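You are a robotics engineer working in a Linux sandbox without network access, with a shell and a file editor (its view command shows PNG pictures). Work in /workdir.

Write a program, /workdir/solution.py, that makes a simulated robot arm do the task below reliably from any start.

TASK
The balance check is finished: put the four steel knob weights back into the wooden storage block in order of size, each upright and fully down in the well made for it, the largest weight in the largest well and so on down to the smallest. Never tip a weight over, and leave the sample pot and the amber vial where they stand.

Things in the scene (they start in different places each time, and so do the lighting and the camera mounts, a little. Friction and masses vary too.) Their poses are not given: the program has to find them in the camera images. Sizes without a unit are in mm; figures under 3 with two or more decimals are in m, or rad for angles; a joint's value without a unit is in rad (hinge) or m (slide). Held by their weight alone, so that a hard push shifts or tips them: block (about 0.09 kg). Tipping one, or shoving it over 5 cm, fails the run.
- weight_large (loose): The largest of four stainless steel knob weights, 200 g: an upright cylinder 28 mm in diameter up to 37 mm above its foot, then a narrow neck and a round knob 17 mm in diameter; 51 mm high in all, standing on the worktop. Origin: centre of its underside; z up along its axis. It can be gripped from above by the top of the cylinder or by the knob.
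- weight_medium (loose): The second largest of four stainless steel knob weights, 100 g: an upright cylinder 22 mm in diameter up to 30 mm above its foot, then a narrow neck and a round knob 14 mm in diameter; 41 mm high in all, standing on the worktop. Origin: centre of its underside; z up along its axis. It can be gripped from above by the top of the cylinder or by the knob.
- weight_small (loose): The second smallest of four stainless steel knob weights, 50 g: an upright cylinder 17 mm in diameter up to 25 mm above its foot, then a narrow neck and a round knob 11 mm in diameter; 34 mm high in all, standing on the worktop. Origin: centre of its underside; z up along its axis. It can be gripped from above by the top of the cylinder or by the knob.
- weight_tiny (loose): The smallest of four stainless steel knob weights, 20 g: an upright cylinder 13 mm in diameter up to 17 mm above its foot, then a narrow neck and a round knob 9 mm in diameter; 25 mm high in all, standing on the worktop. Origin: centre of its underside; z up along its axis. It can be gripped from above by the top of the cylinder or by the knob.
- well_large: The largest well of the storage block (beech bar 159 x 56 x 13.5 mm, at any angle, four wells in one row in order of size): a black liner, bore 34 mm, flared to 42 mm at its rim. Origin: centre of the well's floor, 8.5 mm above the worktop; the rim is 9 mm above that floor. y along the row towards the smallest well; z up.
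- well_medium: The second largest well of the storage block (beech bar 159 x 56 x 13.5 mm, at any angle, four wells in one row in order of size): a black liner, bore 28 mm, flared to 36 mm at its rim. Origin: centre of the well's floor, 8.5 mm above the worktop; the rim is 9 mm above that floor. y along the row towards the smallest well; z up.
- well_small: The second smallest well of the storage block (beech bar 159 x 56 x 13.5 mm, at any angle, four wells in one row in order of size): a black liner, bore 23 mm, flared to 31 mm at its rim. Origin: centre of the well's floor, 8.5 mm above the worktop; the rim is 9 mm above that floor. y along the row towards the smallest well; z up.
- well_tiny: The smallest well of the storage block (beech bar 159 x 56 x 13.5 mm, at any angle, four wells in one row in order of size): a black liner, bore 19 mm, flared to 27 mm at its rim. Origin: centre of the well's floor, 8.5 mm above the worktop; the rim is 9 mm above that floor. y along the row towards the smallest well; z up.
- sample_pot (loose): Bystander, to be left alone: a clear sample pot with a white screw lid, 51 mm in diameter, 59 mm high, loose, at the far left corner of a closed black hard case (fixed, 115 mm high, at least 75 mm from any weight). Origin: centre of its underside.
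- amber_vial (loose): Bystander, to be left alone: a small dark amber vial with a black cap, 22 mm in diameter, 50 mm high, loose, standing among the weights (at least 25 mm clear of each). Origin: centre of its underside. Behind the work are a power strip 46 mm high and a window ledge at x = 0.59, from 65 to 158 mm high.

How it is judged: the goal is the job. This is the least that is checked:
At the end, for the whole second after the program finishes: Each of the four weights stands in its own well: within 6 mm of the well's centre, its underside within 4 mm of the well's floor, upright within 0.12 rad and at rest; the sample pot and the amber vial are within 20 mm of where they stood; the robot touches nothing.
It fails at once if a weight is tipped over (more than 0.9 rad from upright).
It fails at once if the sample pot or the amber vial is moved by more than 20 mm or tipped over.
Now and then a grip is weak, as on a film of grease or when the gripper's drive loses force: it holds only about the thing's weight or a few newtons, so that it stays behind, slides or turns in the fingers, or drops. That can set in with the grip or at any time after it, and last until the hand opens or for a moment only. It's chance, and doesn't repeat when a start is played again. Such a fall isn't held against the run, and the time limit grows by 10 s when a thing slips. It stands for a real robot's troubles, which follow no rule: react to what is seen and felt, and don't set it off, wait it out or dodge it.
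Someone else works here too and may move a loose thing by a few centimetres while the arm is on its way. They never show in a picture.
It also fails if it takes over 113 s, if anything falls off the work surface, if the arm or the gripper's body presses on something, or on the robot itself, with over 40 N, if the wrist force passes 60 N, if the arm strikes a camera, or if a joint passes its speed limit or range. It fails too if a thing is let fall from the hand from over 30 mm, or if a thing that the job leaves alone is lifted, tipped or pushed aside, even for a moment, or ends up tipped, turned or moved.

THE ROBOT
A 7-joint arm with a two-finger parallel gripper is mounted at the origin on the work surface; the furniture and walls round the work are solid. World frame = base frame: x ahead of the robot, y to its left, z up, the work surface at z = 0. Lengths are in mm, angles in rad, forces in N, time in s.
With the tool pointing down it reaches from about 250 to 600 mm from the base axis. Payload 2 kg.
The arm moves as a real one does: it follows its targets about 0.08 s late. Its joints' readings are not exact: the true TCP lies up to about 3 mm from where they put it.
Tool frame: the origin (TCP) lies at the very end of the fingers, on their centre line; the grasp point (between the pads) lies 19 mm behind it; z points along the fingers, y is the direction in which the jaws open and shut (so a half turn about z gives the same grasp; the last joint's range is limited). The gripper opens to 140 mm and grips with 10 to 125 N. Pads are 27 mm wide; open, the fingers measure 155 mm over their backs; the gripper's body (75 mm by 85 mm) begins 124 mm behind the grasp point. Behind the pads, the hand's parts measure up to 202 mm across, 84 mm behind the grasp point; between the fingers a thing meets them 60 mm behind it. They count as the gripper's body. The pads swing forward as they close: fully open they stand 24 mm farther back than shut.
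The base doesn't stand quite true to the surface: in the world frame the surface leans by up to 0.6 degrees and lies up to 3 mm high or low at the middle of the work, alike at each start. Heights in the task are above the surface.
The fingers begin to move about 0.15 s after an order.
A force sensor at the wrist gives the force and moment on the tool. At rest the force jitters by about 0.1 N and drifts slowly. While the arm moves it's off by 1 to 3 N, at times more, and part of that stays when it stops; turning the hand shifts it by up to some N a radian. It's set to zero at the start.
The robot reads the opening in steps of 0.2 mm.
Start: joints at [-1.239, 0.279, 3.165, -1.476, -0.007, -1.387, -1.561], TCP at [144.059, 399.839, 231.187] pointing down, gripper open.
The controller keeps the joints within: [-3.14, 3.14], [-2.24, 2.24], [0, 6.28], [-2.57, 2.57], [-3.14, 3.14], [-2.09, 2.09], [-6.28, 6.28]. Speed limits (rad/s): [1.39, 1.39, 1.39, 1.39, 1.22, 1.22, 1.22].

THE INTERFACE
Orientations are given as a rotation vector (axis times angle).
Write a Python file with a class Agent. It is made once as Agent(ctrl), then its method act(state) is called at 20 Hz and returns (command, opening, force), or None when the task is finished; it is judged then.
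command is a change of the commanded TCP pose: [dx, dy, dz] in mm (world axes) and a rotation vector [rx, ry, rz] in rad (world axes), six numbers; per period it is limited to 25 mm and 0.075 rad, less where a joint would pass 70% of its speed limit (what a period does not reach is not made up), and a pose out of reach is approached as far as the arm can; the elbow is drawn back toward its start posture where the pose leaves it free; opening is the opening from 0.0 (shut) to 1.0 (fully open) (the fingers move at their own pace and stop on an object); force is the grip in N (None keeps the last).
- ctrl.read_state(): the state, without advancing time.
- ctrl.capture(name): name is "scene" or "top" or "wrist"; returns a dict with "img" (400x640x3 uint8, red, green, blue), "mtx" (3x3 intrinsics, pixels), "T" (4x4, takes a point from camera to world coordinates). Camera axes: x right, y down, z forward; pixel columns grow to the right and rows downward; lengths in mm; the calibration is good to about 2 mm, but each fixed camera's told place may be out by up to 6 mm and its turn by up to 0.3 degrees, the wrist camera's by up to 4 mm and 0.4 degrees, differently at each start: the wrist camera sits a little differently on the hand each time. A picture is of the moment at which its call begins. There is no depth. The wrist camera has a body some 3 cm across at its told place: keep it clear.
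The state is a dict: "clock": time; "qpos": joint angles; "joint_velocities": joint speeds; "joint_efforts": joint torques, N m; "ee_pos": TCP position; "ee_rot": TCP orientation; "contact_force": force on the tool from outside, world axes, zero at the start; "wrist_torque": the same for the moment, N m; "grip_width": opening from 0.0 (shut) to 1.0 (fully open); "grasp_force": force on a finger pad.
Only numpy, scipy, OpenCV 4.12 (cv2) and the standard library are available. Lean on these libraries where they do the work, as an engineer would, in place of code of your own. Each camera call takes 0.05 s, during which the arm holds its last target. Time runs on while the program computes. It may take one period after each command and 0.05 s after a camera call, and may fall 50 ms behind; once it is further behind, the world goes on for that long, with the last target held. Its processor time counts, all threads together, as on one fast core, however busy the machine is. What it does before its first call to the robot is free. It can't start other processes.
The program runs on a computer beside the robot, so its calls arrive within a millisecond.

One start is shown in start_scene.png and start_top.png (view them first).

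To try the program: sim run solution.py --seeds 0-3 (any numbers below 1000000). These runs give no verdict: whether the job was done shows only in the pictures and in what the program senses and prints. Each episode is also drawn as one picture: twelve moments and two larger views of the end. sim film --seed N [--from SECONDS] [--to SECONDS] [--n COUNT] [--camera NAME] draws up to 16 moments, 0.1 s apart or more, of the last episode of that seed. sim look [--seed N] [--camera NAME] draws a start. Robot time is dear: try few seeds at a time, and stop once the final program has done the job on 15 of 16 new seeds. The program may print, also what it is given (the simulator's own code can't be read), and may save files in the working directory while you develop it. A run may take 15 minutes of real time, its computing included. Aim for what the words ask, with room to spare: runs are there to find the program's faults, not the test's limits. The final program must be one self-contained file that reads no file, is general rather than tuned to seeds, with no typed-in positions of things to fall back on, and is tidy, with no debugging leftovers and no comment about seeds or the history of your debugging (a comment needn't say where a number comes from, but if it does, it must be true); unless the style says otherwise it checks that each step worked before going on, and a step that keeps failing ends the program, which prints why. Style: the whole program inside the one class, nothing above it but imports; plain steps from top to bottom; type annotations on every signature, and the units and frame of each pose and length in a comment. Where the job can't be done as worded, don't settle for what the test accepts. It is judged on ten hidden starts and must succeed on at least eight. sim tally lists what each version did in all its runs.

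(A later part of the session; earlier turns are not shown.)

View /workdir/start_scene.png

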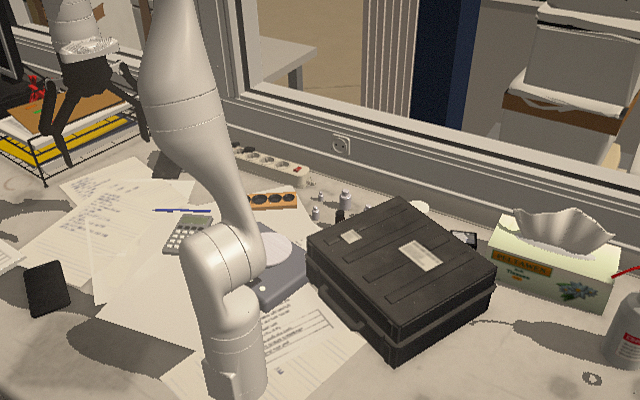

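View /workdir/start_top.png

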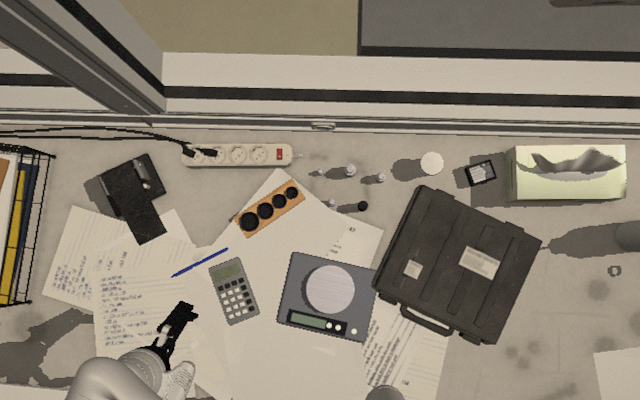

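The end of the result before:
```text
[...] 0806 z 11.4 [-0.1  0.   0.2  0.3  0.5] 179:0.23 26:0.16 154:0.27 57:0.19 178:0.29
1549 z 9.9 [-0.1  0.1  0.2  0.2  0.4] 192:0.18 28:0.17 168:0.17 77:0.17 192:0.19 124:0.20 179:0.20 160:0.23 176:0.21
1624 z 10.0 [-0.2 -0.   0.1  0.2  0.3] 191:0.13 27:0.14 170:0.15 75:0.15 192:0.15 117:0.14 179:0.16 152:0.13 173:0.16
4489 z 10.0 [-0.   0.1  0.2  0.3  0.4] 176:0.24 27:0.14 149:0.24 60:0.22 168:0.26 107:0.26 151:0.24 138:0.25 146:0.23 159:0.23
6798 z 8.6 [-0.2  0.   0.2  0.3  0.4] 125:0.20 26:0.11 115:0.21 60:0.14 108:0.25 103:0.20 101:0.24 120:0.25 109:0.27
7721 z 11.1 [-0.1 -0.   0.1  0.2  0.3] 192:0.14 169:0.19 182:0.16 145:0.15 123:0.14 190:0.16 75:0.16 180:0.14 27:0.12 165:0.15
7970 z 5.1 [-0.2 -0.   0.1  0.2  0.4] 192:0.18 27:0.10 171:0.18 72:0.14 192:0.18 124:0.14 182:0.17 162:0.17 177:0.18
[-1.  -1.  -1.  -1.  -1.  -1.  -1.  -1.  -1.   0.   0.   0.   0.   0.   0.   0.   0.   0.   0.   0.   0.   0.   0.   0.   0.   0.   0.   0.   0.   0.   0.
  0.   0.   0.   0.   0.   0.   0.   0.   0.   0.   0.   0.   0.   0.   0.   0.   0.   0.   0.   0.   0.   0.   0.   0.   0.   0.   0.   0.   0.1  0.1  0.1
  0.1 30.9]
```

```bash
cd /workdir; cat -n solution.py | sed -n 1,420p
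```

```bash
cd /workdir; cat -n solution.py | sed -n '421,$p'
```

```text
     1	from typing import Any, Callable, Generator, Optional
     2	
     3	import cv2
     4	import numpy as np
     5	from scipy.ndimage import map_coordinates, maximum_filter
     6	from scipy.optimize import least_squares
     7	from scipy.spatial import ConvexHull
     8	from scipy.spatial.transform import Rotation
     9	
    10	
    11	class Agent:
    12	    """Puts the four knob weights into their wells, the largest first.
    13	
    14	    Lengths are in mm, angles in rad, forces in N, times in s. Positions are in the world
    15	    frame unless a comment says otherwise. The hand always points down, so its pose is
    16	    [x, y, z, yaw]: the TCP, and the heading of the tool's x axis about world z.
    17	    A step is a generator that yields one robot command per period.
    18	    """
    19	
    20	    Command = tuple[np.ndarray, float, float]
    21	    Step = Generator[Command, None, Any]
    22	    View = dict[str, Any]
    23	
    24	    class Failure(Exception):
    25	        """The job cannot go on; the message says why."""
    26	
    27	    # The things, by index. Radii and heights in mm, heights above the thing's own foot.
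    28	    NAMES = ("large weight", "medium weight", "small weight", "tiny weight", "amber vial")
    29	    VIAL = 4
    30	    RADIUS = (14.0, 11.0, 8.5, 6.5, 11.0)
    31	    SHOULDER = (37.0, 30.0, 25.0, 17.0, 40.0)
    32	    KNOB_RADIUS = (8.5, 7.0, 5.5, 4.5, 11.0)
    33	    HEIGHT = (51.0, 41.0, 34.0, 25.0, 50.0)
    34	    GRIP_HEIGHT = (27.0, 19.0, 14.0, 10.7)  # of the fingertips while they hold the weight
    35	
    36	    # The block. Its pose is [x, y, z, yaw]: the middle of its underside and the heading of
    37	    # the row towards the smallest well. Lengths in mm, block frame.
    38	    WELL_ALONG = np.array([-52.5, -9.9, 27.3, 60.0])  # measured in wrist pictures
    39	    RIM_RADIUS = np.array([21.0, 18.0, 15.5, 13.5])
    40	    BLOCK_HALF_LENGTH, BLOCK_HALF_WIDTH = 79.5, 28.0
    41	    BLOCK_TOP, WELL_FLOOR, WELL_RIM = 13.5, 8.5, 17.5
    42	
    43	    # The hand, mm in the tool frame, and the window ledge, mm in the world frame.
    44	    FULL_GAP, PAD_HALF_WIDTH, FINGER_THICKNESS, TIP_WIDTH = 140.0, 13.5, 12.0, 14.0
    45	    TIP_EDGE_X = -11.4  # the fingertips' near edge, set so that looks at different yaws agree
    46	    LEDGE_X = 590.0
    47	
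    48	    # Heights above the worktop, mm.
    49	    SURVEY_Z = 125.0  # of the TCP: clears the case
    50	    HOVER_Z = 72.0  # of the TCP: clears every weight, also one in its well
    51	    CARRY_Z = 28.0  # of a carried foot: clears the rims, and a slip is only a short fall
    52	    CARRY_OVER_Z = 66.0  # of a carried foot, when no way leads between the things
    53	
    54	    EASY_YAW = 0.25  # the hand works within a quarter turn of this, camera towards the base
    55	    PERIOD = 0.05  # s
    56	    GRIP_FORCE = 30.0  # N
    57	    SQUEEZE = 2.4  # mm by which the opening reads low at that force
    58	    RELEASE = 10.0  # mm by which the fingers open past a weight to let it go
    59	    STAND_OFF = 22.0  # mm from the block's side to a weight that waits beside it
    60	    ATTEMPTS = 6
    61	
    62	    # A thing is recognised by circles round its axis. A row is: level (0 foot, 1 waist,
    63	    # 2 shoulder, 3 knob), mm added to that level's radius, and a factor for each cue of
    64	    # score_circle. The factors of WEIGHT_CIRCLES come from a fit to wrist pictures.
    65	    WEIGHT_CIRCLES = (
    66	        (0, 0, {"rise": 3.9, "blue_rise": -2.5}),
    67	        (1, -2, {"rise": -3.3, "blue_rise": 4.3}),
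    68	        (1, 0, {"rise": 3.1, "blue_rise": -3.0, "tint_edge": 6.6}),
    69	        (2, -3, {"rise": 3.1}), (2, -2, {"rise": -3.8}), (2, -1, {"rise": -3.2, "tint_edge": 5.6}),
    70	        (2, 0, {"tint_edge": 5.5}), (2, 3, {"edge": -5.0, "tint_edge": -5.3}),
    71	        (3, -3, {"tint_crossing": -5.9}), (3, -2, {"rise": -3.3}), (3, -1, {"rise": -5.2}),
    72	        (3, 0, {"rise": 4.3}), (3, 1, {"rise": 3.1}))
    73	    SEATED_CIRCLES = (  # a weight against its black liner
    74	        (2, -0.5, {"rise": -12, "crossing": -4}),
    75	        (3, -2, {"rise": -5, "edge": 5, "crossing": -4}), (3, 1, {"rise": 5}))
    76	    VIAL_CIRCLES = (
    77	        (0, -4, {"dark": 8}), (0, 0, {"rise": 8, "crossing": -7}), (1, 8, {"dark": -11}),
    78	        (3, -4, {"dark": 8}), (3, 0, {"rise": 8, "crossing": -7}))
    79	    FIND_SCORE = 15.5  # to believe in a thing anywhere
    80	    CONFIRM_SCORE = 12.0  # to believe in a weight where it is expected
    81	    SPOKES = np.array([[np.cos(a), np.sin(a)] for a in np.arange(24) * np.pi / 12], np.float32)
    82	
    83	    def __init__(self, ctrl: Any) -> None:
    84	        self.ctrl = ctrl
    85	        self.state: dict[str, Any] = {}
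    86	        self.pose = np.zeros(4)  # commanded hand pose
    87	        self.gap = self.FULL_GAP  # commanded opening, mm
    88	        self.camera_shift = np.zeros(3)  # true minus told wrist camera place, mm, camera frame
    89	        self.block = np.zeros(4)  # block pose; its z is the worktop's as the camera sees it
    90	        self.table_z = 0.0  # TCP z, mm, at which the fingertips meet the worktop
    91	        self.touched_at = np.full(2, np.inf)  # [x, y], mm, where that was last felt
    92	        self.feet: dict[int, np.ndarray] = {}  # per thing: [x, y, height above the worktop], mm
    93	        self.lost = False  # the weight in hand has to be looked for before the next grip
    94	        self.placed: set[int] = set()
    95	        self.first_spots = np.zeros((0, 2))  # [x, y], mm, where the things stood at first
    96	        self.steps = self.run()
    97	
    98	    def act(self, state: dict[str, Any]) -> Optional[Command]:
    99	        self.state = state
   100	        try:
   101	            return next(self.steps, None)
   102	        except self.Failure as reason:
   103	            self.report(f"giving up: {reason}")
   104	            return None
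   105	
   106	    def report(self, text: str) -> None:
   107	        print(f"{self.state['clock']:5.1f} s  {text}")
   108	
   109	    # ------------------------------------------------------------------ the job
   110	
   111	    def run(self) -> Step:
   112	        tool_x = Rotation.from_rotvec(self.state["ee_rot"]).apply([1, 0, 0])
   113	        self.pose = np.r_[self.state["ee_pos"], np.arctan2(tool_x[1], tool_x[0])]
   114	        leads = self.find_work_from_above()
   115	        yield from self.calibrate_and_measure_block()
   116	        yield from self.find_the_weights(leads)
   117	        for weight in range(4):
   118	            yield from self.survey(weight, [t for t in range(5) if t not in self.placed])
   119	            if weight == 0:
   120	                self.first_spots = np.array([foot[:2] for foot in self.feet.values()])
   121	            for _ in range(self.ATTEMPTS):
   122	                trouble = yield from self.put_away(weight)
   123	                if trouble is None:
   124	                    break
   125	                self.report(f"{self.NAMES[weight]}: {trouble}")
   126	            else:
   127	                yield from self.rise()
   128	                raise self.Failure(f"the {self.NAMES[weight]} failed {self.ATTEMPTS} times")
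   129	            self.report(f"{self.NAMES[weight]}: in its well")
   130	        self.report("all four weights are in their wells")
   131	
   132	    def put_away(self, weight: int) -> Step:
   133	        """One attempt at one weight. Returns None, or what went wrong."""
   134	        searched = self.lost
   135	        if searched:
   136	            yield from self.rise()
   137	            yield from self.survey(weight, [weight])
   138	            if self.feet[weight][2] == self.WELL_FLOOR:
   139	                if (yield from self.check_seated(weight, False)):
   140	                    return None
   141	        trouble = (yield from self.pick(weight, searched)) or (yield from self.carry(weight))
   142	        if trouble is not None:
   143	            return trouble
   144	        felt_floor = yield from self.place(weight)
   145	        yield from self.rise()
   146	        if not (yield from self.check_seated(weight, felt_floor)):
   147	            self.lost = True
   148	            return "it is not seen in its well"
   149	        return None
   150	
   151	    def find_work_from_above(self) -> list[np.ndarray]:
   152	        """Finds the block in the top picture. Returns the likeliest spots [x, y] of the vial."""
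   153	        view = self.capture("top")
   154	        centre, half = np.array([400.0, 0.0]), (180.0, 500.0)  # the arm's reach ahead, mm
   155	        self.block, score = self.search_block(view, centre, half, np.arange(0, 2 * np.pi, 0.05))
   156	        if score < 2.0:
   157	            raise self.Failure("the top camera does not show the block")
   158	        spots = self.find(view, self.VIAL, self.block[:2], 0.0, 330.0)
   159	        return [xy for _, xy in spots
   160	                if self.block_distance(xy) > 0 and np.linalg.norm(xy) < 600.0][:3]
   161	
   162	    def calibrate_and_measure_block(self) -> Step:
   163	        """Corrects the wrist camera's place by the shut fingertips, then measures the block."""
   164	        self.gap = 0.0
   165	        goal = self.lookout(self.block[:2], 85.0, self.pose[3] - 0.3)
   166	        yield from self.move(np.r_[(self.pose + goal)[:2] / 2, self.pose[2:]], 280)
   167	        yield from self.set_gap(0.0)
   168	        brightest = self.capture("wrist")["image"]
   169	        for sidestep in (0.0, 30.0, -30.0, 60.0):  # mm, to change what lies behind the fingers
   170	            yield from self.move(goal + [0, sidestep, 0, 0], 280)
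   171	            view = self.capture("wrist")
   172	            brightest = np.maximum(brightest, view["image"])
   173	            if self.calibrate(view, brightest) and self.locate_block(self.capture("wrist"), 8.0):
   174	                return
   175	        raise self.Failure("the wrist camera does not show the fingertips and the block")
   176	
   177	    def find_the_weights(self, leads: list[np.ndarray]) -> Step:
   178	        """Looks round each lead [x, y] in turn: the weights stand round the vial."""
   179	        self.gap = self.FULL_GAP
   180	        for xy in leads:
   181	            yield from self.move(self.lookout(xy, 55.0, self.pose[3] - 0.3), 250)
   182	            yield from self.set_gap(self.FULL_GAP)
   183	            self.feet = {}
   184	            if len(self.locate_things(self.capture("wrist"), list(range(5)), xy, set())) <= 2:
   185	                return
   186	        raise self.Failure("cannot find the weights")
   187	
   188	    def survey(self, weight: int, sought: list[int]) -> Step:
   189	        """Finds the sought things anew, if need be from several sides."""
   190	        loose = [thing for thing in range(5) if thing not in self.placed]
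   191	        self.gap = self.FULL_GAP
   192	        unseen = set(sought)
   193	        turn = 0.4 if self.pose[3] < self.EASY_YAW else -0.4
   194	        for attempt, ahead in enumerate((60.0, 100.0, 20.0, 120.0)):  # mm
   195	            known = unseen & set(self.feet) or set(self.feet) - self.placed
   196	            centre = np.mean([self.feet[thing][:2] for thing in known], axis=0)
   197	            yield from self.move(self.lookout(centre, ahead, self.pose[3] + turn * (attempt > 0)), 250)
   198	            far = {weight} if attempt > 0 else set()
   199	            unseen &= set(self.locate_things(self.capture("wrist"), loose, centre, far))
   200	            # Of the other things, the last known spot will do after a second look.
   201	            if not unseen or (attempt > 0 and weight not in unseen and len(self.feet) == 5):
   202	                self.lost = False
   203	                return
   204	        raise self.Failure("cannot find upright: " + ", ".join(self.NAMES[t] for t in unseen))
   205	
   206	    def pick(self, weight: int, just_found: bool) -> Step:
   207	        """Grips the weight by the top of its cylinder. Returns None, or what went wrong.
   208	
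   209	        If a search has just found it, it is gripped even if the hand's shadow hides it now.
   210	        """
   211	        foot = self.feet[weight]
   212	        heights = [self.HOVER_Z, foot[2] + self.HEIGHT[weight] + 6]  # of the TCP for a look, mm
   213	        regrip = self.pose[2] < self.table_z + self.HOVER_Z - 1  # it stands between the fingers
   214	
   215	        # Feel for the worktop on both sides of the weight, unless its height is known well
   216	        # enough: the tiny weight leaves the fingertips very little room above the rim.
   217	        trusted_within = 40.0 if weight == 3 else 400.0  # mm
   218	        feel = (foot[2] == 0 and not regrip
   219	                and np.linalg.norm(foot[:2] - self.touched_at) > trusted_within)
   220	        grip_height = foot[2] + self.GRIP_HEIGHT[weight]
   221	        if regrip:
   222	            gap, yaw, heights = self.gap, self.pose[3], heights[1:]
   223	        else:
   224	            gap, yaw = self.choose_grip(weight, 0.0 if feel else grip_height)
   225	        self.gap = gap
   226	
   227	        # Look on the way down: someone may have moved the weight meanwhile.
   228	        for height in heights:
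   229	            yield from self.move(np.r_[foot[:2], self.table_z + height, yaw], 160)
   230	            yield from self.set_gap(gap)
   231	            score, xy = self.find(self.capture("wrist"), weight, foot[:2], foot[2], 14.0)[0]
   232	            seen = score > self.CONFIRM_SCORE
   233	            if seen and np.linalg.norm(xy - foot[:2]) < (2.5 if regrip else 5.0):
   234	                foot[:2] = xy
   235	            elif seen or not just_found or foot[2] > 0:
   236	                self.lost = True
   237	                return "it is no longer where it was seen"
   238	
   239	        # Go down round it.
   240	        low = np.r_[foot[:2], self.table_z + (7.0 if feel else grip_height), yaw]
   241	        rest = self.state["contact_force"][2]
   242	        if not (yield from self.move(low, 60, lambda: self.state["contact_force"][2] - rest > 8.0)):
   243	            self.lost = True
   244	            return "the fingers met something on the way down"
   245	        if feel:
   246	            if not (yield from self.press_down(self.table_z, 9.0)):
   247	                return "the fingers did not meet the worktop"
   248	            self.table_z, self.touched_at = self.state["ee_pos"][2], foot[:2].copy()
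   249	            yield from self.move_z(self.table_z + grip_height, 70)
   250	
   251	        # Close gently, then with the full force.
   252	        for step in np.arange(gap, 2 * self.RADIUS[weight] - 1.0, -2.0):
   253	            self.gap = step
   254	            yield from self.wait(1)
   255	        yield from self.set_gap(0.0)
   256	        width, force = self.opening(), self.state["grasp_force"]
   257	        if abs(width + self.SQUEEZE - 2 * self.RADIUS[weight]) > 2.0 or force < self.GRIP_FORCE / 2:
   258	            yield from self.set_gap(gap)
   259	            self.lost = force >= self.GRIP_FORCE / 2
   260	            return f"the fingers closed to {width:.1f} mm with {force:.0f} N"
   261	        return None
   262	
   263	    def carry(self, weight: int) -> Step:
   264	        """Takes the held weight to a spot beside its well, and checks the grip and the block there.
   265	
   266	        Returns None, or what went wrong; the weight is then no longer in the hand.
   267	        """
   268	        held_width = self.opening()
   269	        held_at = self.offset_in_hand(self.capture("wrist"), weight)
   270	        standing_z = self.table_z + self.GRIP_HEIGHT[weight]  # TCP z with the foot on the worktop
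   271	
   272	        def slipped() -> bool:
   273	            return abs(self.opening() - held_width) > 1.0
   274	
   275	        def must_stop() -> bool:
   276	            return self.is_empty() or (slipped() and self.can_set_down(weight))
   277	
   278	        trouble = "the block keeps moving"
   279	        for _ in range(3):
   280	            route, clearance = self.plan_route(weight, self.pose[:2], np.array([self.pose[3]]))
   281	            height = self.CARRY_Z if clearance > 5.0 else self.CARRY_OVER_Z
   282	            path = np.c_[route[:, :2], np.full(len(route), standing_z + height), route[:, 2]]
   283	            arrived = ((yield from self.move_z(path[0, 2], 70, must_stop))
   284	                       and (yield from self.follow(path, 110, must_stop))
   285	                       and (yield from self.move_z(standing_z + self.CARRY_Z, 70, must_stop)))
   286	            view = self.capture("wrist")
   287	            shift = np.linalg.norm(self.offset_in_hand(view, weight) - held_at)
   288	            if not arrived or slipped() or shift > 2.0:
   289	                trouble = "it slipped in the fingers"
   290	                break
   291	            expected = self.well(weight)
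   292	            if not self.locate_block(view, 0.3):
   293	                yield from self.set_down(weight, 0.0)
   294	                yield from self.rise()
   295	                yield from self.check_seated(weight, False)
   296	                return "its well cannot be made out"
   297	            if np.linalg.norm(self.well(weight) - expected) < 8.0:
   298	                return None
   299	        yield from self.set_down(weight, 0.0)
   300	        return trouble
   301	
   302	    def place(self, weight: int) -> Step:
   303	        """Lowers the weight into its well and lets go. True if it was felt to meet the floor."""
   304	        held_width = self.opening()
   305	        over_well = np.r_[self.well(weight), self.pose[2:]]
   306	        if not (yield from self.move(over_well, 100, lambda: self.opening() < held_width - 1.0)):
   307	            # It has slid off the pads. If they caught its knob, it hangs too low for the rim.
   308	            if self.is_empty() or self.can_set_down(weight):
   309	                yield from self.set_down(weight, 0.0)
   310	                return False
   311	            yield from self.move_z(self.pose[2] + 14.0, 70)
   312	            yield from self.move(np.r_[over_well[:2], self.pose[2:]], 100)
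   313	        return (yield from self.set_down(weight, self.WELL_FLOOR))
   314	
   315	    def can_set_down(self, weight: int) -> bool:
   316	        """Whether the worktop under the hand has room for the weight and the opening fingers."""
   317	        xy, yaw, gap = self.pose[:2], self.pose[3], 2 * self.RADIUS[weight] + self.RELEASE
   318	        return self.block_distance(xy) > self.STAND_OFF - 2 and self.clearance(weight, xy, yaw, gap) > 2
   319	
   320	    def set_down(self, weight: int, height: float) -> Step:
   321	        """Lowers what is still held onto a surface that many mm above the worktop, and lets go.
   322	
   323	        True if the weight was felt to stand at that height.
   324	        """
   325	        self.feet[weight] = np.r_[self.pose[:2], 0.0]
   326	        standing_z = self.table_z + self.GRIP_HEIGHT[weight] + height
   327	        touched = yield from self.press_down(standing_z, 4.5, self.is_empty)
   328	        if self.is_empty():
   329	            self.lost = True
   330	            return False
   331	        felt = touched and abs(self.state["ee_pos"][2] - standing_z) < 3.5
   332	        yield from self.set_gap(2 * self.RADIUS[weight] + self.RELEASE)
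   333	        return felt
   334	
   335	    def check_seated(self, weight: int, felt_floor: bool) -> Step:
   336	        """Measures the block anew and looks whether the weight stands in its well."""
   337	        self.gap = 70.0
   338	        for ahead in (55.0, 25.0):  # mm
   339	            pose = self.lookout(self.well(weight), ahead, self.pose[3])
   340	            yield from self.move(np.r_[pose[:2], self.table_z + self.HOVER_Z + 10, pose[3]], 180)
   341	            view = self.capture("wrist")
   342	            self.locate_block(view, 0.3)
   343	            score, xy = self.find(view, weight, self.well(weight), self.WELL_FLOOR, 2.0)[0]
   344	            if (score > self.CONFIRM_SCORE - (3.0 if felt_floor else 0.0)
   345	                    and np.linalg.norm(xy - self.well(weight)) < 4.0):
   346	                self.feet[weight] = np.r_[xy, self.WELL_FLOOR]
   347	                self.placed.add(weight)
   348	                self.lost = False
   349	                return True
   350	        return False
   351	
   352	    # ------------------------------------------------------------------ motion
   353	
   354	    def command(self, change: np.ndarray) -> Command:
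   355	        """The command for a change [dx, dy, dz, dyaw] of the hand pose."""
   356	        self.pose = self.pose + change
   357	        return np.r_[change[:3], 0, 0, change[3]], self.gap / self.FULL_GAP, self.GRIP_FORCE
   358	
   359	    def wait(self, periods: int) -> Step:
   360	        for _ in range(periods):
   361	            yield self.command(np.zeros(4))
   362	
   363	    def follow(self, path: np.ndarray, speed: float,
   364	               abort: Optional[Callable[[], bool]] = None) -> Step:
   365	        """Moves through hand poses at speed mm/s and comes to rest. False if aborted."""
   366	        path = np.vstack([self.pose, path])
   367	        wrist = path[:, 3] - np.arctan2(path[:, 1], path[:, 0])  # the last joint's share, rad
   368	        durations = np.maximum(np.linalg.norm(np.diff(path[:, :3], axis=0), axis=1) / speed,
   369	                               np.abs(np.diff(wrist)) / 0.7)
   370	        times = np.r_[0, np.cumsum(durations + 1e-6)]
   371	        ramp = min(0.3, np.sqrt(0.3 * times[-1]))  # s
   372	        count = int((times[-1] + ramp) / self.PERIOD) + 1
   373	        ticks = np.arange(count) + 0.5
   374	        pace = np.minimum(np.minimum(ticks, count - ticks) * self.PERIOD, ramp)
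   375	        for time in np.cumsum(pace) / pace.sum() * times[-1]:
   376	            if abort is not None and abort():
   377	                yield from self.wait(4)
   378	                return False
   379	            yield self.command(np.array([np.interp(time, times, c) for c in path.T]) - self.pose)
   380	        yield from self.settle()
   381	        return abort is None or not abort()
   382	
   383	    def settle(self) -> Step:
   384	        """Waits for the arm, and makes up whatever its speed limits cut off the commands."""
   385	        yield from self.wait(3)
   386	        for _ in range(12):
   387	            if np.abs(self.state["joint_velocities"]).max() < 0.02:
   388	                goal = Rotation.from_euler("xz", [np.pi, self.pose[3]])
   389	                turn = (goal * Rotation.from_rotvec(self.state["ee_rot"]).inv()).as_rotvec()
   390	                shift = self.pose[:3] - self.state["ee_pos"]
   391	                if np.abs(shift).max() < 0.6 and np.abs(turn).max() < 0.004:
   392	                    return
   393	                if np.linalg.norm(self.state["contact_force"]) > 6.0:
   394	                    return
   395	                yield (np.r_[shift.clip(-8, 8), turn.clip(-0.03, 0.03)],
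   396	                       self.gap / self.FULL_GAP, self.GRIP_FORCE)
   397	                yield from self.wait(3)
   398	            yield from self.wait(1)
   399	
   400	    def move(self, pose: np.ndarray, speed: float,
   401	             abort: Optional[Callable[[], bool]] = None) -> Step:
   402	        return (yield from self.follow(pose[None], speed, abort))
   403	
   404	    def move_z(self, z: float, speed: float, abort: Optional[Callable[[], bool]] = None) -> Step:
   405	        if abs(z - self.pose[2]) < 0.01:
   406	            return True
   407	        return (yield from self.move(np.r_[self.pose[:2], z, self.pose[3]], speed, abort))
   408	
   409	    def rise(self) -> Step:
   410	        """Lifts the hand straight up until it clears every weight."""
   411	        yield from self.move_z(max(self.pose[2], self.table_z + self.HOVER_Z), 140)
   412	
   413	    def press_down(self, expected_z: float, beyond: float,
   414	                   abort: Optional[Callable[[], bool]] = None) -> Step:
   415	        """Creeps down until something holds the hand up, and rests there.
   416	
   417	        False if nothing has done so by the time the TCP is beyond mm below expected_z.
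   418	        """
   419	        rest = self.state["contact_force"][2]
   420	        while self.pose[2] > expected_z - beyond and not (abort is not None and abort()):
```

```text
   421	            drop = 1.2 if self.pose[2] > expected_z + beyond else 0.6  # mm per period
   422	            yield self.command(np.array([0, 0, -drop, 0]))
   423	            if self.state["contact_force"][2] - rest > 3.5:
   424	                yield from self.wait(3)
   425	                held_up = self.state["ee_pos"][2] - self.pose[2]  # mm
   426	                if held_up > 0.3:
   427	                    yield self.command(np.array([0, 0, held_up - 0.2, 0]))
   428	                    yield from self.wait(2)
   429	                    return True
   430	                rest = self.state["contact_force"][2]
   431	        yield from self.wait(3)
   432	        return False
   433	
   434	    def set_gap(self, gap: float) -> Step:
   435	        """Orders an opening in mm and waits until the fingers are there or have stopped."""
   436	        self.gap = gap
   437	        widths = [self.opening()]
   438	        while abs(widths[-1] - gap) > 0.7 and (len(widths) < 8 or np.ptp(widths[-4:]) > 0.3):
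   439	            if len(widths) > 80:
   440	                raise self.Failure("the fingers do not come to rest")
   441	            yield from self.wait(1)
   442	            widths.append(self.opening())
   443	
   444	    def opening(self) -> float:
   445	        """The measured gap between the pads, mm."""
   446	        return self.state["grip_width"] * self.FULL_GAP
   447	
   448	    def is_empty(self) -> bool:
   449	        return self.opening() < 3.0
   450	
   451	    # ------------------------------------------------------------------ geometry and planning
   452	
   453	    @staticmethod
   454	    def heading(yaw: Any) -> np.ndarray:
   455	        return np.stack([np.cos(yaw), np.sin(yaw)], axis=-1)
   456	
   457	    @staticmethod
   458	    def box_distance(offset: np.ndarray, yaw: Any, half_x: float, half_y: float) -> np.ndarray:
   459	        """Signed distance, mm, from a rectangle turned by yaw to points offset from its middle."""
   460	        cos, sin = np.cos(yaw), np.sin(yaw)
   461	        x = np.abs(offset[..., 0] * cos + offset[..., 1] * sin) - half_x
   462	        y = np.abs(offset[..., 1] * cos - offset[..., 0] * sin) - half_y
   463	        return np.hypot(x.clip(0), y.clip(0)) + np.minimum(np.maximum(x, y), 0)
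   464	
   465	    def easy(self, yaw: Any) -> Any:
   466	        """The yaw nearest EASY_YAW that gives the same grasp."""
   467	        return self.EASY_YAW + (yaw - self.EASY_YAW + np.pi / 2) % np.pi - np.pi / 2
   468	
   469	    def well(self, index: int) -> np.ndarray:
   470	        """A well's centre [x, y], mm."""
   471	        return self.block[:2] + self.WELL_ALONG[index] * self.heading(self.block[3])
   472	
   473	    def block_distance(self, xy: np.ndarray) -> np.ndarray:
   474	        return self.box_distance(xy - self.block[:2], self.block[3],
   475	                                 self.BLOCK_HALF_LENGTH, self.BLOCK_HALF_WIDTH)
   476	
   477	    def ledge_limit(self, yaw: Any, gap: float) -> np.ndarray:
   478	        """The TCP x, mm, at which the hand would touch the window ledge."""
   479	        half_span = max(66.0, gap / 2 + 32.0)  # over the finger links, mm
   480	        return self.LEDGE_X - 38.0 * np.abs(np.cos(yaw)) - half_span * np.abs(np.sin(yaw))
   481	
   482	    def lookout(self, xy: np.ndarray, ahead: float, yaw: float) -> np.ndarray:
   483	        """A hand pose that many mm past xy, where the fingers do not hide it from the camera."""
   484	        x, y = xy + ahead * self.heading(yaw)
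   485	        x = min(x, self.ledge_limit(yaw, self.gap) - 12.0)
   486	        return np.array([x, y, self.table_z + self.SURVEY_Z, yaw])
   487	
   488	    def clearance(self, weight: int, xy: np.ndarray, yaw: np.ndarray, gap: float) -> np.ndarray:
   489	        """Room, mm, between the fingers at xy and the nearest other thing or the ledge."""
   490	        room = self.ledge_limit(yaw, gap) - xy[..., 0]
   491	        for thing, foot in self.feet.items():
   492	            if thing != weight:
   493	                distance = self.box_distance(foot[:2] - xy, yaw, self.PAD_HALF_WIDTH + 0.5,
   494	                                             gap / 2 + self.FINGER_THICKNESS)
   495	                room = np.minimum(room, distance - self.RADIUS[thing])
   496	        return room
   497	
   498	    def choose_grip(self, weight: int, lowest: float) -> tuple[float, float]:
   499	        """The opening, mm, and the yaw that leave the fingers room and give the best route.
   500	
   501	        The fingertips will come down to lowest mm above the worktop.
   502	        """
   503	        xy = self.feet[weight][:2]
   504	        yaws = np.r_[self.easy(self.block[3] + np.arange(12) * np.pi / 12), self.pose[3]]
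   505	        for play in (18.0, self.RELEASE):  # mm
   506	            gap = 2 * self.RADIUS[weight] + play
   507	            room = self.clearance(weight, xy, yaws, gap)
   508	            if lowest < self.WELL_RIM:
   509	                for x, y in self.grid(np.zeros(2), (1.0, 1.0), 1.0).reshape(-1, 2):
   510	                    corner = (xy + x * self.PAD_HALF_WIDTH * self.heading(yaws)
   511	                              + y * (gap + self.TIP_WIDTH) / 2 * self.heading(yaws + np.pi / 2))
   512	                    room = np.minimum(room, self.block_distance(corner))
   513	            if room.max() > 2.0:
   514	                route, _ = self.plan_route(weight, xy, yaws[room >= min(10.0, room.max() - 1.0)])
   515	                return gap, route[0, 2]
   516	        raise self.Failure(f"no room for the fingers round the {self.NAMES[weight]}")
   517	
   518	    def strip_clearance(self, weight: int, xy: np.ndarray, yaw: np.ndarray) -> np.ndarray:
   519	        """Room, mm, between the fingers with their weight and where the power strip may lie.
   520	
   521	        The strip lies behind the circle in which the block can turn, beyond the last weight.
   522	        """
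   523	        cos, sin, half = np.abs(np.cos(yaw)), np.abs(np.sin(yaw)), self.RADIUS[weight] + 8.0
   524	        behind = self.block[0] + self.BLOCK_HALF_LENGTH + 6.0
   525	        along = np.sign(self.block[1] - self.first_spots[:, 1].mean())
   526	        beyond = (along * self.first_spots[:, 1]).max() + 40.0
   527	        return np.maximum(behind - xy[..., 0] - self.PAD_HALF_WIDTH * cos - half * sin,
   528	                          beyond - along * xy[..., 1] - self.PAD_HALF_WIDTH * sin - half * cos)
   529	
   530	    def plan_route(self, weight: int, start: np.ndarray,
   531	                   yaws: np.ndarray) -> tuple[np.ndarray, float]:
   532	        """The best curve from start to a spot beside the well, with the jaws across the row.
   533	
   534	        It begins at one of the yaws and keeps to the ground that the block and the things
   535	        span, which is free of clutter. Returns its points [x, y, yaw] and its least room, mm.
   536	        """
   537	        ground = np.vstack([self.block[:2] + self.BLOCK_HALF_LENGTH * self.SPOKES]
   538	                           + [xy + 25.0 * self.SPOKES[::3] for xy in self.first_spots])
   539	        sides = ConvexHull(ground).equations
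   540	        s = np.linspace(0, 1, 36)[:, None]
   541	        turned = np.clip((s[:, 0] - 0.5) / 0.45, 0, 1)
   542	        bends = self.grid(np.zeros(2), (120.0, 80.0), 40.0).reshape(-1, 2)  # of a control point
   543	        first, second = np.repeat(bends, len(bends), axis=0), np.tile(bends, (len(bends), 1))
   544	        bulge = 3 * s * (1 - s) * ((1 - s) * first[:, None] + s * second[:, None])
   545	        aside = (self.BLOCK_HALF_WIDTH + self.STAND_OFF) * self.heading(self.block[3] + np.pi / 2)
   546	        best, lowest_cost = (np.zeros((0, 3)), 0.0), np.inf
   547	        for end in (self.well(weight) - aside, self.well(weight) + aside):
   548	            curves = start + s * (end - start) + bulge
   549	            steps = np.linalg.norm(np.gradient(curves, axis=1), axis=2)
   550	            outside = ((curves @ sides[:, :2].T + sides[:, 2]).max(axis=2) + 25.0).clip(0)
   551	            over_block = (self.STAND_OFF - self.block_distance(curves)).clip(0, 20) / 5
   552	            ground_cost = (steps * (1 + outside ** 2 / 60 + over_block)).sum(axis=1)
   553	            for yaw in yaws:
   554	                turn = self.easy(self.block[3]) - yaw
   555	                headings = yaw + turn * turned
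   556	                room = np.minimum(self.clearance(weight, curves, headings, 2 * self.RADIUS[weight]),
   557	                                  self.strip_clearance(weight, curves, headings) + 6.0)
   558	                least = room[:, 1:].min(axis=1)
   559	                cost = ground_cost + 4 * (14 - least).clip(0, 14) ** 2 + 1e3 * (6 - room[:, -1]).clip(0)
   560	                cost += 50 * (abs(turn) + abs(yaw - self.pose[3]))
   561	                i = cost.argmin()
   562	                if cost[i] < lowest_cost:
   563	                    best, lowest_cost = (np.c_[curves[i], headings], least[i]), cost[i]
   564	        return best
   565	
   566	    # ------------------------------------------------------------------ vision
   567	
   568	    def capture(self, camera: str) -> View:
   569	        """A picture with its corrected calibration and the cue images that the searches use."""
   570	        state = self.ctrl.read_state()
   571	        shot = self.ctrl.capture(camera)
   572	        view = {"image": shot["img"], "matrix": shot["mtx"], "axes": shot["T"][:3, :3],
   573	                "place": shot["T"][:3, 3], "tcp": state["ee_pos"],
   574	                "tool": Rotation.from_rotvec(state["ee_rot"]),
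   575	                "clear": np.ones(shot["img"].shape[:2], np.float32)}
   576	        if camera == "wrist":
   577	            view["place"] = view["place"] + view["axes"] @ self.camera_shift
   578	            self.mask_hand(view, state["grip_width"] * self.FULL_GAP)
   579	
   580	        def slopes(channels: list[np.ndarray], faint: float) -> np.ndarray:
   581	            """Each channel's slope along world x and y, levelled to count in shadow too."""
   582	            parts = []
   583	            for channel in channels:
   584	                dx, dy = cv2.Sobel(channel, -1, 1, 0) / 8, cv2.Sobel(channel, -1, 0, 1) / 8
   585	                parts += [float(a) * dx + float(b) * dy for a, b in view["axes"][:2, :2]]
   586	            gain = view["clear"] / np.sqrt(sum(part * part for part in parts) + faint ** 2)
   587	            return cv2.merge([part * gain for part in parts])
   588	
   589	        image = view["image"].astype(np.float32) + 10
   590	        brightness = np.log(image.mean(axis=2))
   591	        red, green, blue = cv2.split(cv2.GaussianBlur(np.log(image), (0, 0), 0.8))
   592	        view["shade"] = slopes([brightness], 0.02)
   593	        view["tint"] = slopes([blue - red, green - (blue + red) / 2], 0.008)
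   594	        white = float(np.percentile(brightness[::4, ::4], 80))
   595	        view["dark"] = ((white - brightness - 0.6) / 0.6).clip(0, 1) * view["clear"]
   596	        return view
   597	
   598	    def mask_hand(self, view: View, gap: float) -> None:
   599	        """Marks the pixels that the hand hides at an opening of gap mm."""
   600	        pad = gap / 2
   601	        back = 100 - np.sqrt(100 ** 2 - (pad - 5) ** 2)  # the pads' swing, mm
   602	        outline = np.array([  # one finger and half the palm, mm, tool frame
   603	            [-13, pad - 1, -back], [-13, pad + 9, -back], [-13, pad + 14, -back - 36],
   604	            [-13, pad + 23, -back - 36], [-13, pad + 22, -back - 70], [-13, pad + 37, -back - 70],
   605	            [-15, 0.4 * pad + 70, -160], [60, 200, -160], [60, 0, -160], [40, 0, 0],
   606	            [40, pad - 15, 0], [16, pad - 1, -back]])
   607	        for mirror in (1, -1):
   608	            points = view["tool"].apply(outline * [1, mirror, 1]) + view["tcp"]
   609	            cv2.fillPoly(view["clear"], [self.project(view, points).round().astype(np.int32)], 0)
   610	
   611	    @staticmethod
   612	    def project(view: View, points: np.ndarray) -> np.ndarray:
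   613	        """Pixels [column, row] of world points."""
   614	        rays = (points - view["place"]) @ view["axes"] @ view["matrix"].T
   615	        return rays[..., :2] / rays[..., 2:]
   616	
   617	    @staticmethod
   618	    def unproject(view: View, pixels: np.ndarray, z: Any) -> np.ndarray:
   619	        """World [x, y] at height z of N pixels."""
   620	        rays = np.c_[pixels, np.ones(len(pixels))] @ np.linalg.inv(view["matrix"]).T @ view["axes"].T
   621	        return view["place"][:2] + rays[:, :2] * ((z - view["place"][2]) / rays[:, 2])[:, None]
   622	
   623	    def calibrate(self, view: View, image: np.ndarray) -> bool:
   624	        """Shifts the wrist camera so that the shut fingertips' near edge lies where it is seen."""
   625	        edge = view["tcp"] + view["tool"].apply([self.TIP_EDGE_X, 0, 0])
   626	        told = self.project(view, edge)
   627	        mm_per_pixel = (edge - view["place"]) @ view["axes"][:, 2] / view["matrix"][0, 0]
   628	        left, top = told.round().astype(int) - [24, 14]
   629	        patch = image[top:top + 28, left:left + 48].mean(axis=2)
   630	        dark = np.median(patch[-4:, 19:29])
   631	        _, labels = cv2.connectedComponents((patch < dark + 22).astype(np.uint8), connectivity=4)
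   632	        fingers = labels == labels[-1, 24]
   633	        row = int(np.argmax(fingers.sum(axis=1) > 5))
   634	        columns = np.flatnonzero(fingers[min(row + 1, 27)])
   635	        if not (4 <= row <= 23 and 4 <= columns[0] and columns[-1] <= 43 and len(columns) > 8):
   636	            return False
   637	
   638	        def overhang(profile: np.ndarray) -> float:
   639	            """How far, pixels, the edge lies beyond the second pixel of an outward profile."""
   640	            contrast = profile[-1] - dark
   641	            if contrast < 35:
   642	                return np.nan
   643	            return (1 - (profile - dark) / contrast).clip(0, 1).sum() - 1.5
   644	
   645	        first, last = columns[0], columns[-1]
   646	        sides = np.array([first - overhang(patch[row + 1, first - 3:first + 2][::-1]),
   647	                          last + overhang(patch[row + 1, last - 1:last + 4])])
   648	        front = row - np.median([overhang(patch[row - 3:row + 2, c][::-1]) for c in columns[2:-2]])
   649	        if not (abs(np.ptp(sides) * mm_per_pixel - self.TIP_WIDTH) < 1.5 and np.isfinite(front)):
   650	            return False
   651	        self.camera_shift[:2] += (told - [left + sides.mean(), top + front]) * mm_per_pixel
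   652	        return True
   653	
   654	    def score_circle(self, view: View, grid: np.ndarray, radius: float, z: float,
   655	                     factors: dict[str, float]) -> np.ndarray:
   656	        """Scores level circles at height z round a 2-D array of centres [x, y].
   657	
   658	        The cues are means round the circle. rise: brightness rises outwards; edge: it rises
   659	        or falls; crossing: it changes along the circle; blue_rise, tint_edge, tint_crossing:
   660	        the same for colour; dark: darkness.
   661	        """
   662	        to_pixels = view["matrix"] @ view["axes"].T
   663	        centres = (grid - view["place"][:2]) @ to_pixels[:, :2].T
   664	        centres = (centres + (z - view["place"][2]) * to_pixels[:, 2]).astype(np.float32)
   665	        spokes = (radius * self.SPOKES @ to_pixels[:, :2].T).astype(np.float32)
   666	        u, v, w = ((centres[..., i, None] + spokes[:, i]).reshape(len(grid), -1) for i in range(3))
   667	        columns, rows = u / w, v / w
   668	        cos, sin = self.SPOKES.T
   669	        score = np.zeros(grid.shape[:2], np.float32)
   670	        for cue, factor in factors.items():
   671	            source = "dark" if cue == "dark" else "tint" if cue[:4] in ("blue", "tint") else "shade"
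   672	            values = cv2.remap(view[source], columns, rows, cv2.INTER_LINEAR)
   673	            parts = np.moveaxis(values.reshape(*score.shape, len(spokes), -1), -1, 0)
   674	            if cue != "dark":
   675	                a, b = (sin, -cos) if cue.endswith("crossing") else (cos, sin)
   676	                parts = [a * x + b * y for x, y in zip(parts[::2], parts[1::2])]
   677	            if cue.endswith(("edge", "crossing")):
   678	                parts = [np.sqrt(sum(part * part for part in parts))]
   679	            score += factor * parts[0].mean(axis=2)
   680	        return score
   681	
   682	    def score(self, view: View, thing: int, grid: np.ndarray, height: float) -> np.ndarray:
   683	        """How much the view looks like the thing with its foot at each [x, y] and that height."""
   684	        radius, shoulder = self.RADIUS[thing], self.SHOULDER[thing]
   685	        levels = ((radius, 0.0), (radius, shoulder / 2), (radius, shoulder - 1),
   686	                  (self.KNOB_RADIUS[thing], self.HEIGHT[thing] - 2))
   687	        circles = self.SEATED_CIRCLES if height == self.WELL_FLOOR else self.WEIGHT_CIRCLES
   688	        circles = self.VIAL_CIRCLES if thing == self.VIAL else circles
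   689	        return sum(self.score_circle(view, grid, levels[level][0] + extra,
   690	                                     self.block[2] + height + levels[level][1], factors)
   691	                   for level, extra, factors in circles)
   692	
   693	    @staticmethod
   694	    def grid(centre: np.ndarray, half: tuple[float, float], step: float) -> np.ndarray:
   695	        """A 2-D array of points [x, y] that reaches half mm from the centre along x and y."""
   696	        axes = (np.arange(-h, h + step / 2, step) for h in half)
   697	        return centre + np.stack(np.meshgrid(*axes, indexing="ij"), axis=-1)
   698	
   699	    def find(self, view: View, thing: int, centre: np.ndarray, height: float,
   700	             reach: float) -> list[tuple[float, np.ndarray]]:
   701	        """The likeliest spots (score, [x, y]) of a thing within reach mm, the best first."""
   702	        grid = self.grid(centre, (reach, reach), 4.0 if reach > 250 else 2.0)
   703	        scores = self.score(view, thing, grid, height)
   704	        peaks = scores == maximum_filter(scores, 3)
   705	        spots = []
   706	        for xy in grid[peaks][np.argsort(-scores[peaks])[:10]]:
   707	            fine = self.grid(xy, (2.0, 2.0), 0.25)
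   708	            fine_scores = self.score(view, thing, fine, height).ravel()
   709	            spots.append((float(fine_scores.max()), fine.reshape(-1, 2)[fine_scores.argmax()]))
   710	        return sorted(spots, key=lambda spot: -spot[0])
   711	
   712	    def locate_things(self, view: View, wanted: list[int], centre: np.ndarray,
   713	                      far: set[int]) -> list[int]:
   714	        """Updates the feet of the wanted things, one thing per spot. Returns those not seen.
   715	
   716	        A thing is sought near its last spot; if it has none or is in far, all round the centre.
   717	        """
   718	        spots = []
   719	        for thing in wanted:
   720	            if thing in self.feet and thing not in far:
   721	                around, reach = self.feet[thing][:2], 50.0
   722	            else:
   723	                around, reach = centre, 160.0
   724	            spots += [(score, thing, np.r_[xy, 0.0])
   725	                      for score, xy in self.find(view, thing, around, 0.0, reach)
   726	                      if self.block_distance(xy) > self.RADIUS[thing] - 3]
   727	            if thing in self.feet:
   728	                spots += self.find_near_last(view, thing)
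   729	        found = {thing: self.feet[thing] for thing in self.placed}
   730	        for score, thing, foot in sorted(spots, key=lambda spot: -spot[0]):
   731	            apart = all(np.linalg.norm(foot[:2] - other[:2]) > self.RADIUS[thing] + self.RADIUS[t]
   732	                        for t, other in found.items())
   733	            if score >= self.FIND_SCORE and thing not in found and apart:
   734	                found[thing] = foot
   735	        self.feet.update(found)
   736	        return [thing for thing in wanted if thing not in found]
   737	
   738	    def find_near_last(self, view: View, thing: int) -> list[tuple[float, int, np.ndarray]]:
   739	        """Further spots (score, thing, foot): where it last stood and, if that is close, the block.
   740	
   741	        A fainter match will do on its last spot and in its own well, but ranks last.
   742	        """
   743	        expected = [self.feet[thing]] if self.block_distance(self.feet[thing][:2]) > 0 else []
   744	        spots = []
   745	        if thing != self.VIAL and self.block_distance(self.feet[thing][:2]) < self.STAND_OFF + 5:
   746	            expected.append(np.r_[self.well(thing), self.WELL_FLOOR])
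   747	            for score, xy in self.find(view, thing, self.well(thing), self.WELL_RIM, 36.0):
   748	                if self.block_distance(xy) < 0 and all(
   749	                        np.linalg.norm(xy - self.well(i)) > 8.0 for i in range(4)):
   750	                    spots.append((score, thing, np.r_[xy, self.WELL_RIM]))
   751	        for foot in expected:
   752	            score, xy = self.find(view, thing, foot[:2], foot[2], 2.0)[0]
   753	            if score > self.CONFIRM_SCORE:
   754	                spots.append((self.FIND_SCORE, thing, np.r_[xy, foot[2]]))
   755	        return spots
   756	
   757	    def offset_in_hand(self, view: View, weight: int) -> np.ndarray:
   758	        """Where the held weight appears, [x, y] in mm from the TCP, tool frame."""
   759	        height = view["tcp"][2] - self.table_z - self.GRIP_HEIGHT[weight]
   760	        _, xy = self.find(view, weight, view["tcp"][:2], height, 8.0)[0]
   761	        return view["tool"].inv().apply(np.r_[xy - view["tcp"][:2], 0])[:2]
   762	
   763	    def search_block(self, view: View, centre: np.ndarray, half: tuple[float, float],
   764	                     yaws: np.ndarray) -> tuple[np.ndarray, float]:
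   765	        """The block pose and score at which four dark discs best match the wells."""
   766	        step, z = 2.0, self.block[2] + self.WELL_RIM
   767	        grid = self.grid(centre, half, step)
   768	        discs = [self.score_circle(view, grid, radius, z, {"rise": 0.5})
   769	                 + self.score_circle(view, grid, radius - 2.5, z, {"dark": 0.5})
   770	                 for radius in self.RIM_RADIUS]
   771	        best = (self.block, -np.inf)
   772	        for yaw in yaws:
   773	            shifts = -np.outer(self.WELL_ALONG, self.heading(yaw)) / step
   774	            total = sum(cv2.warpAffine(disc, np.array([[1, 0, dy], [0, 1, dx]]), disc.shape[::-1])
   775	                        for disc, (dx, dy) in zip(discs, shifts))
   776	            if total.max() > best[1]:
   777	                best = (np.r_[grid.reshape(-1, 2)[total.argmax()], self.block[2], yaw], total.max())
   778	        return best
   779	
   780	    def locate_block(self, view: View, z_spread: float) -> bool:
   781	        """Measures the block where it was last, or else nearby; its z may change by z_spread mm."""
   782	        pose = self.fit_rims(view, self.block, z_spread) if z_spread < 1.0 else None
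   783	        if pose is None:
   784	            yaws = self.block[3] + np.arange(-0.6, 0.61, 0.03)
   785	            guess, _ = self.search_block(view, self.block[:2], (120.0, 120.0), yaws)
   786	            pose = self.fit_rims(view, guess, z_spread)
   787	        if pose is not None:
   788	            self.block = pose
   789	        return pose is not None
   790	
   791	    def fit_rims(self, view: View, guess: np.ndarray, z_spread: float) -> Optional[np.ndarray]:
   792	        """Fits the block pose to the edges between the black liners and the wood, if they agree."""
   793	        wells = np.repeat(np.arange(4), 48)
   794	        normals = self.heading(np.tile(np.arange(48) * np.pi / 24, 4))
   795	        steps = np.arange(-3.5, 3.6, 0.25)  # across the rim, mm
   796	        red, _, blue = cv2.split(view["image"].astype(np.float32))
   797	        pose = guess
   798	        for _ in range(3):
   799	            centres = pose[:2] + np.outer(self.WELL_ALONG[wells], self.heading(pose[3]))
   800	            rims = centres + self.RIM_RADIUS[wells, None] * normals
   801	            facing = ((view["place"][:2] - rims) * normals).sum(axis=1) > 0
   802	            heights = np.where(facing, self.BLOCK_TOP, self.WELL_RIM)
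   803	            lines = rims[:, None] + steps[:, None] * normals[:, None]
   804	            z = np.repeat(pose[2] + heights[:, None, None], len(steps), axis=1)
   805	            pixels = self.project(view, np.concatenate([lines, z], axis=2))
   806	            reds, blues, clear = (map_coordinates(image, [pixels[..., 1], pixels[..., 0]], order=1)
   807	                                  for image in (red, blue, view["clear"]))
   808	            visible = clear.min(axis=1) > 0.99
   809	            good = (visible & (reds[:, -1] > 1.15 * blues[:, -1] + 10)
   810	                    & (reds[:, :8].min(axis=1) < 0.45 * reds[:, -1]))
   811	            if good.sum() < max(14, 0.4 * visible.sum()):
   812	                return None
   813	            rise = np.diff(reds[good], axis=1).clip(0) ** 2
   814	            middles = (pixels[good, 1:] + pixels[good, :-1]) / 2
   815	            edges = (middles * rise[..., None]).sum(axis=1) / rise.sum(axis=1)[:, None]
   816	
   817	            def radial(p: np.ndarray) -> np.ndarray:
   818	                """How far, mm, the edges lie outside the rims of a block at pose p."""
   819	                points = self.unproject(view, edges, p[2] + heights[good]) - p[:2]
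   820	                points -= np.outer(self.WELL_ALONG[wells[good]], self.heading(p[3]))
   821	                return np.linalg.norm(points, axis=1) - self.RIM_RADIUS[wells[good]]
   822	
   823	            def misfit(p: np.ndarray) -> np.ndarray:
   824	                outside = radial(p)  # a rim's shadow pushes edges outwards, so those count less
   825	                return np.r_[outside / np.sqrt(1 + outside.clip(0) / 0.4),
   826	                             (p[2] - guess[2]) / z_spread, (p[3] - guess[3]) / 0.03]
   827	
   828	            pose = least_squares(misfit, pose, loss="soft_l1", f_scale=0.4, x_scale=[1, 1, 1, 0.02]).x
   829	        return pose if np.mean(np.abs(radial(pose)) < 1.5) > 0.6 else None
```

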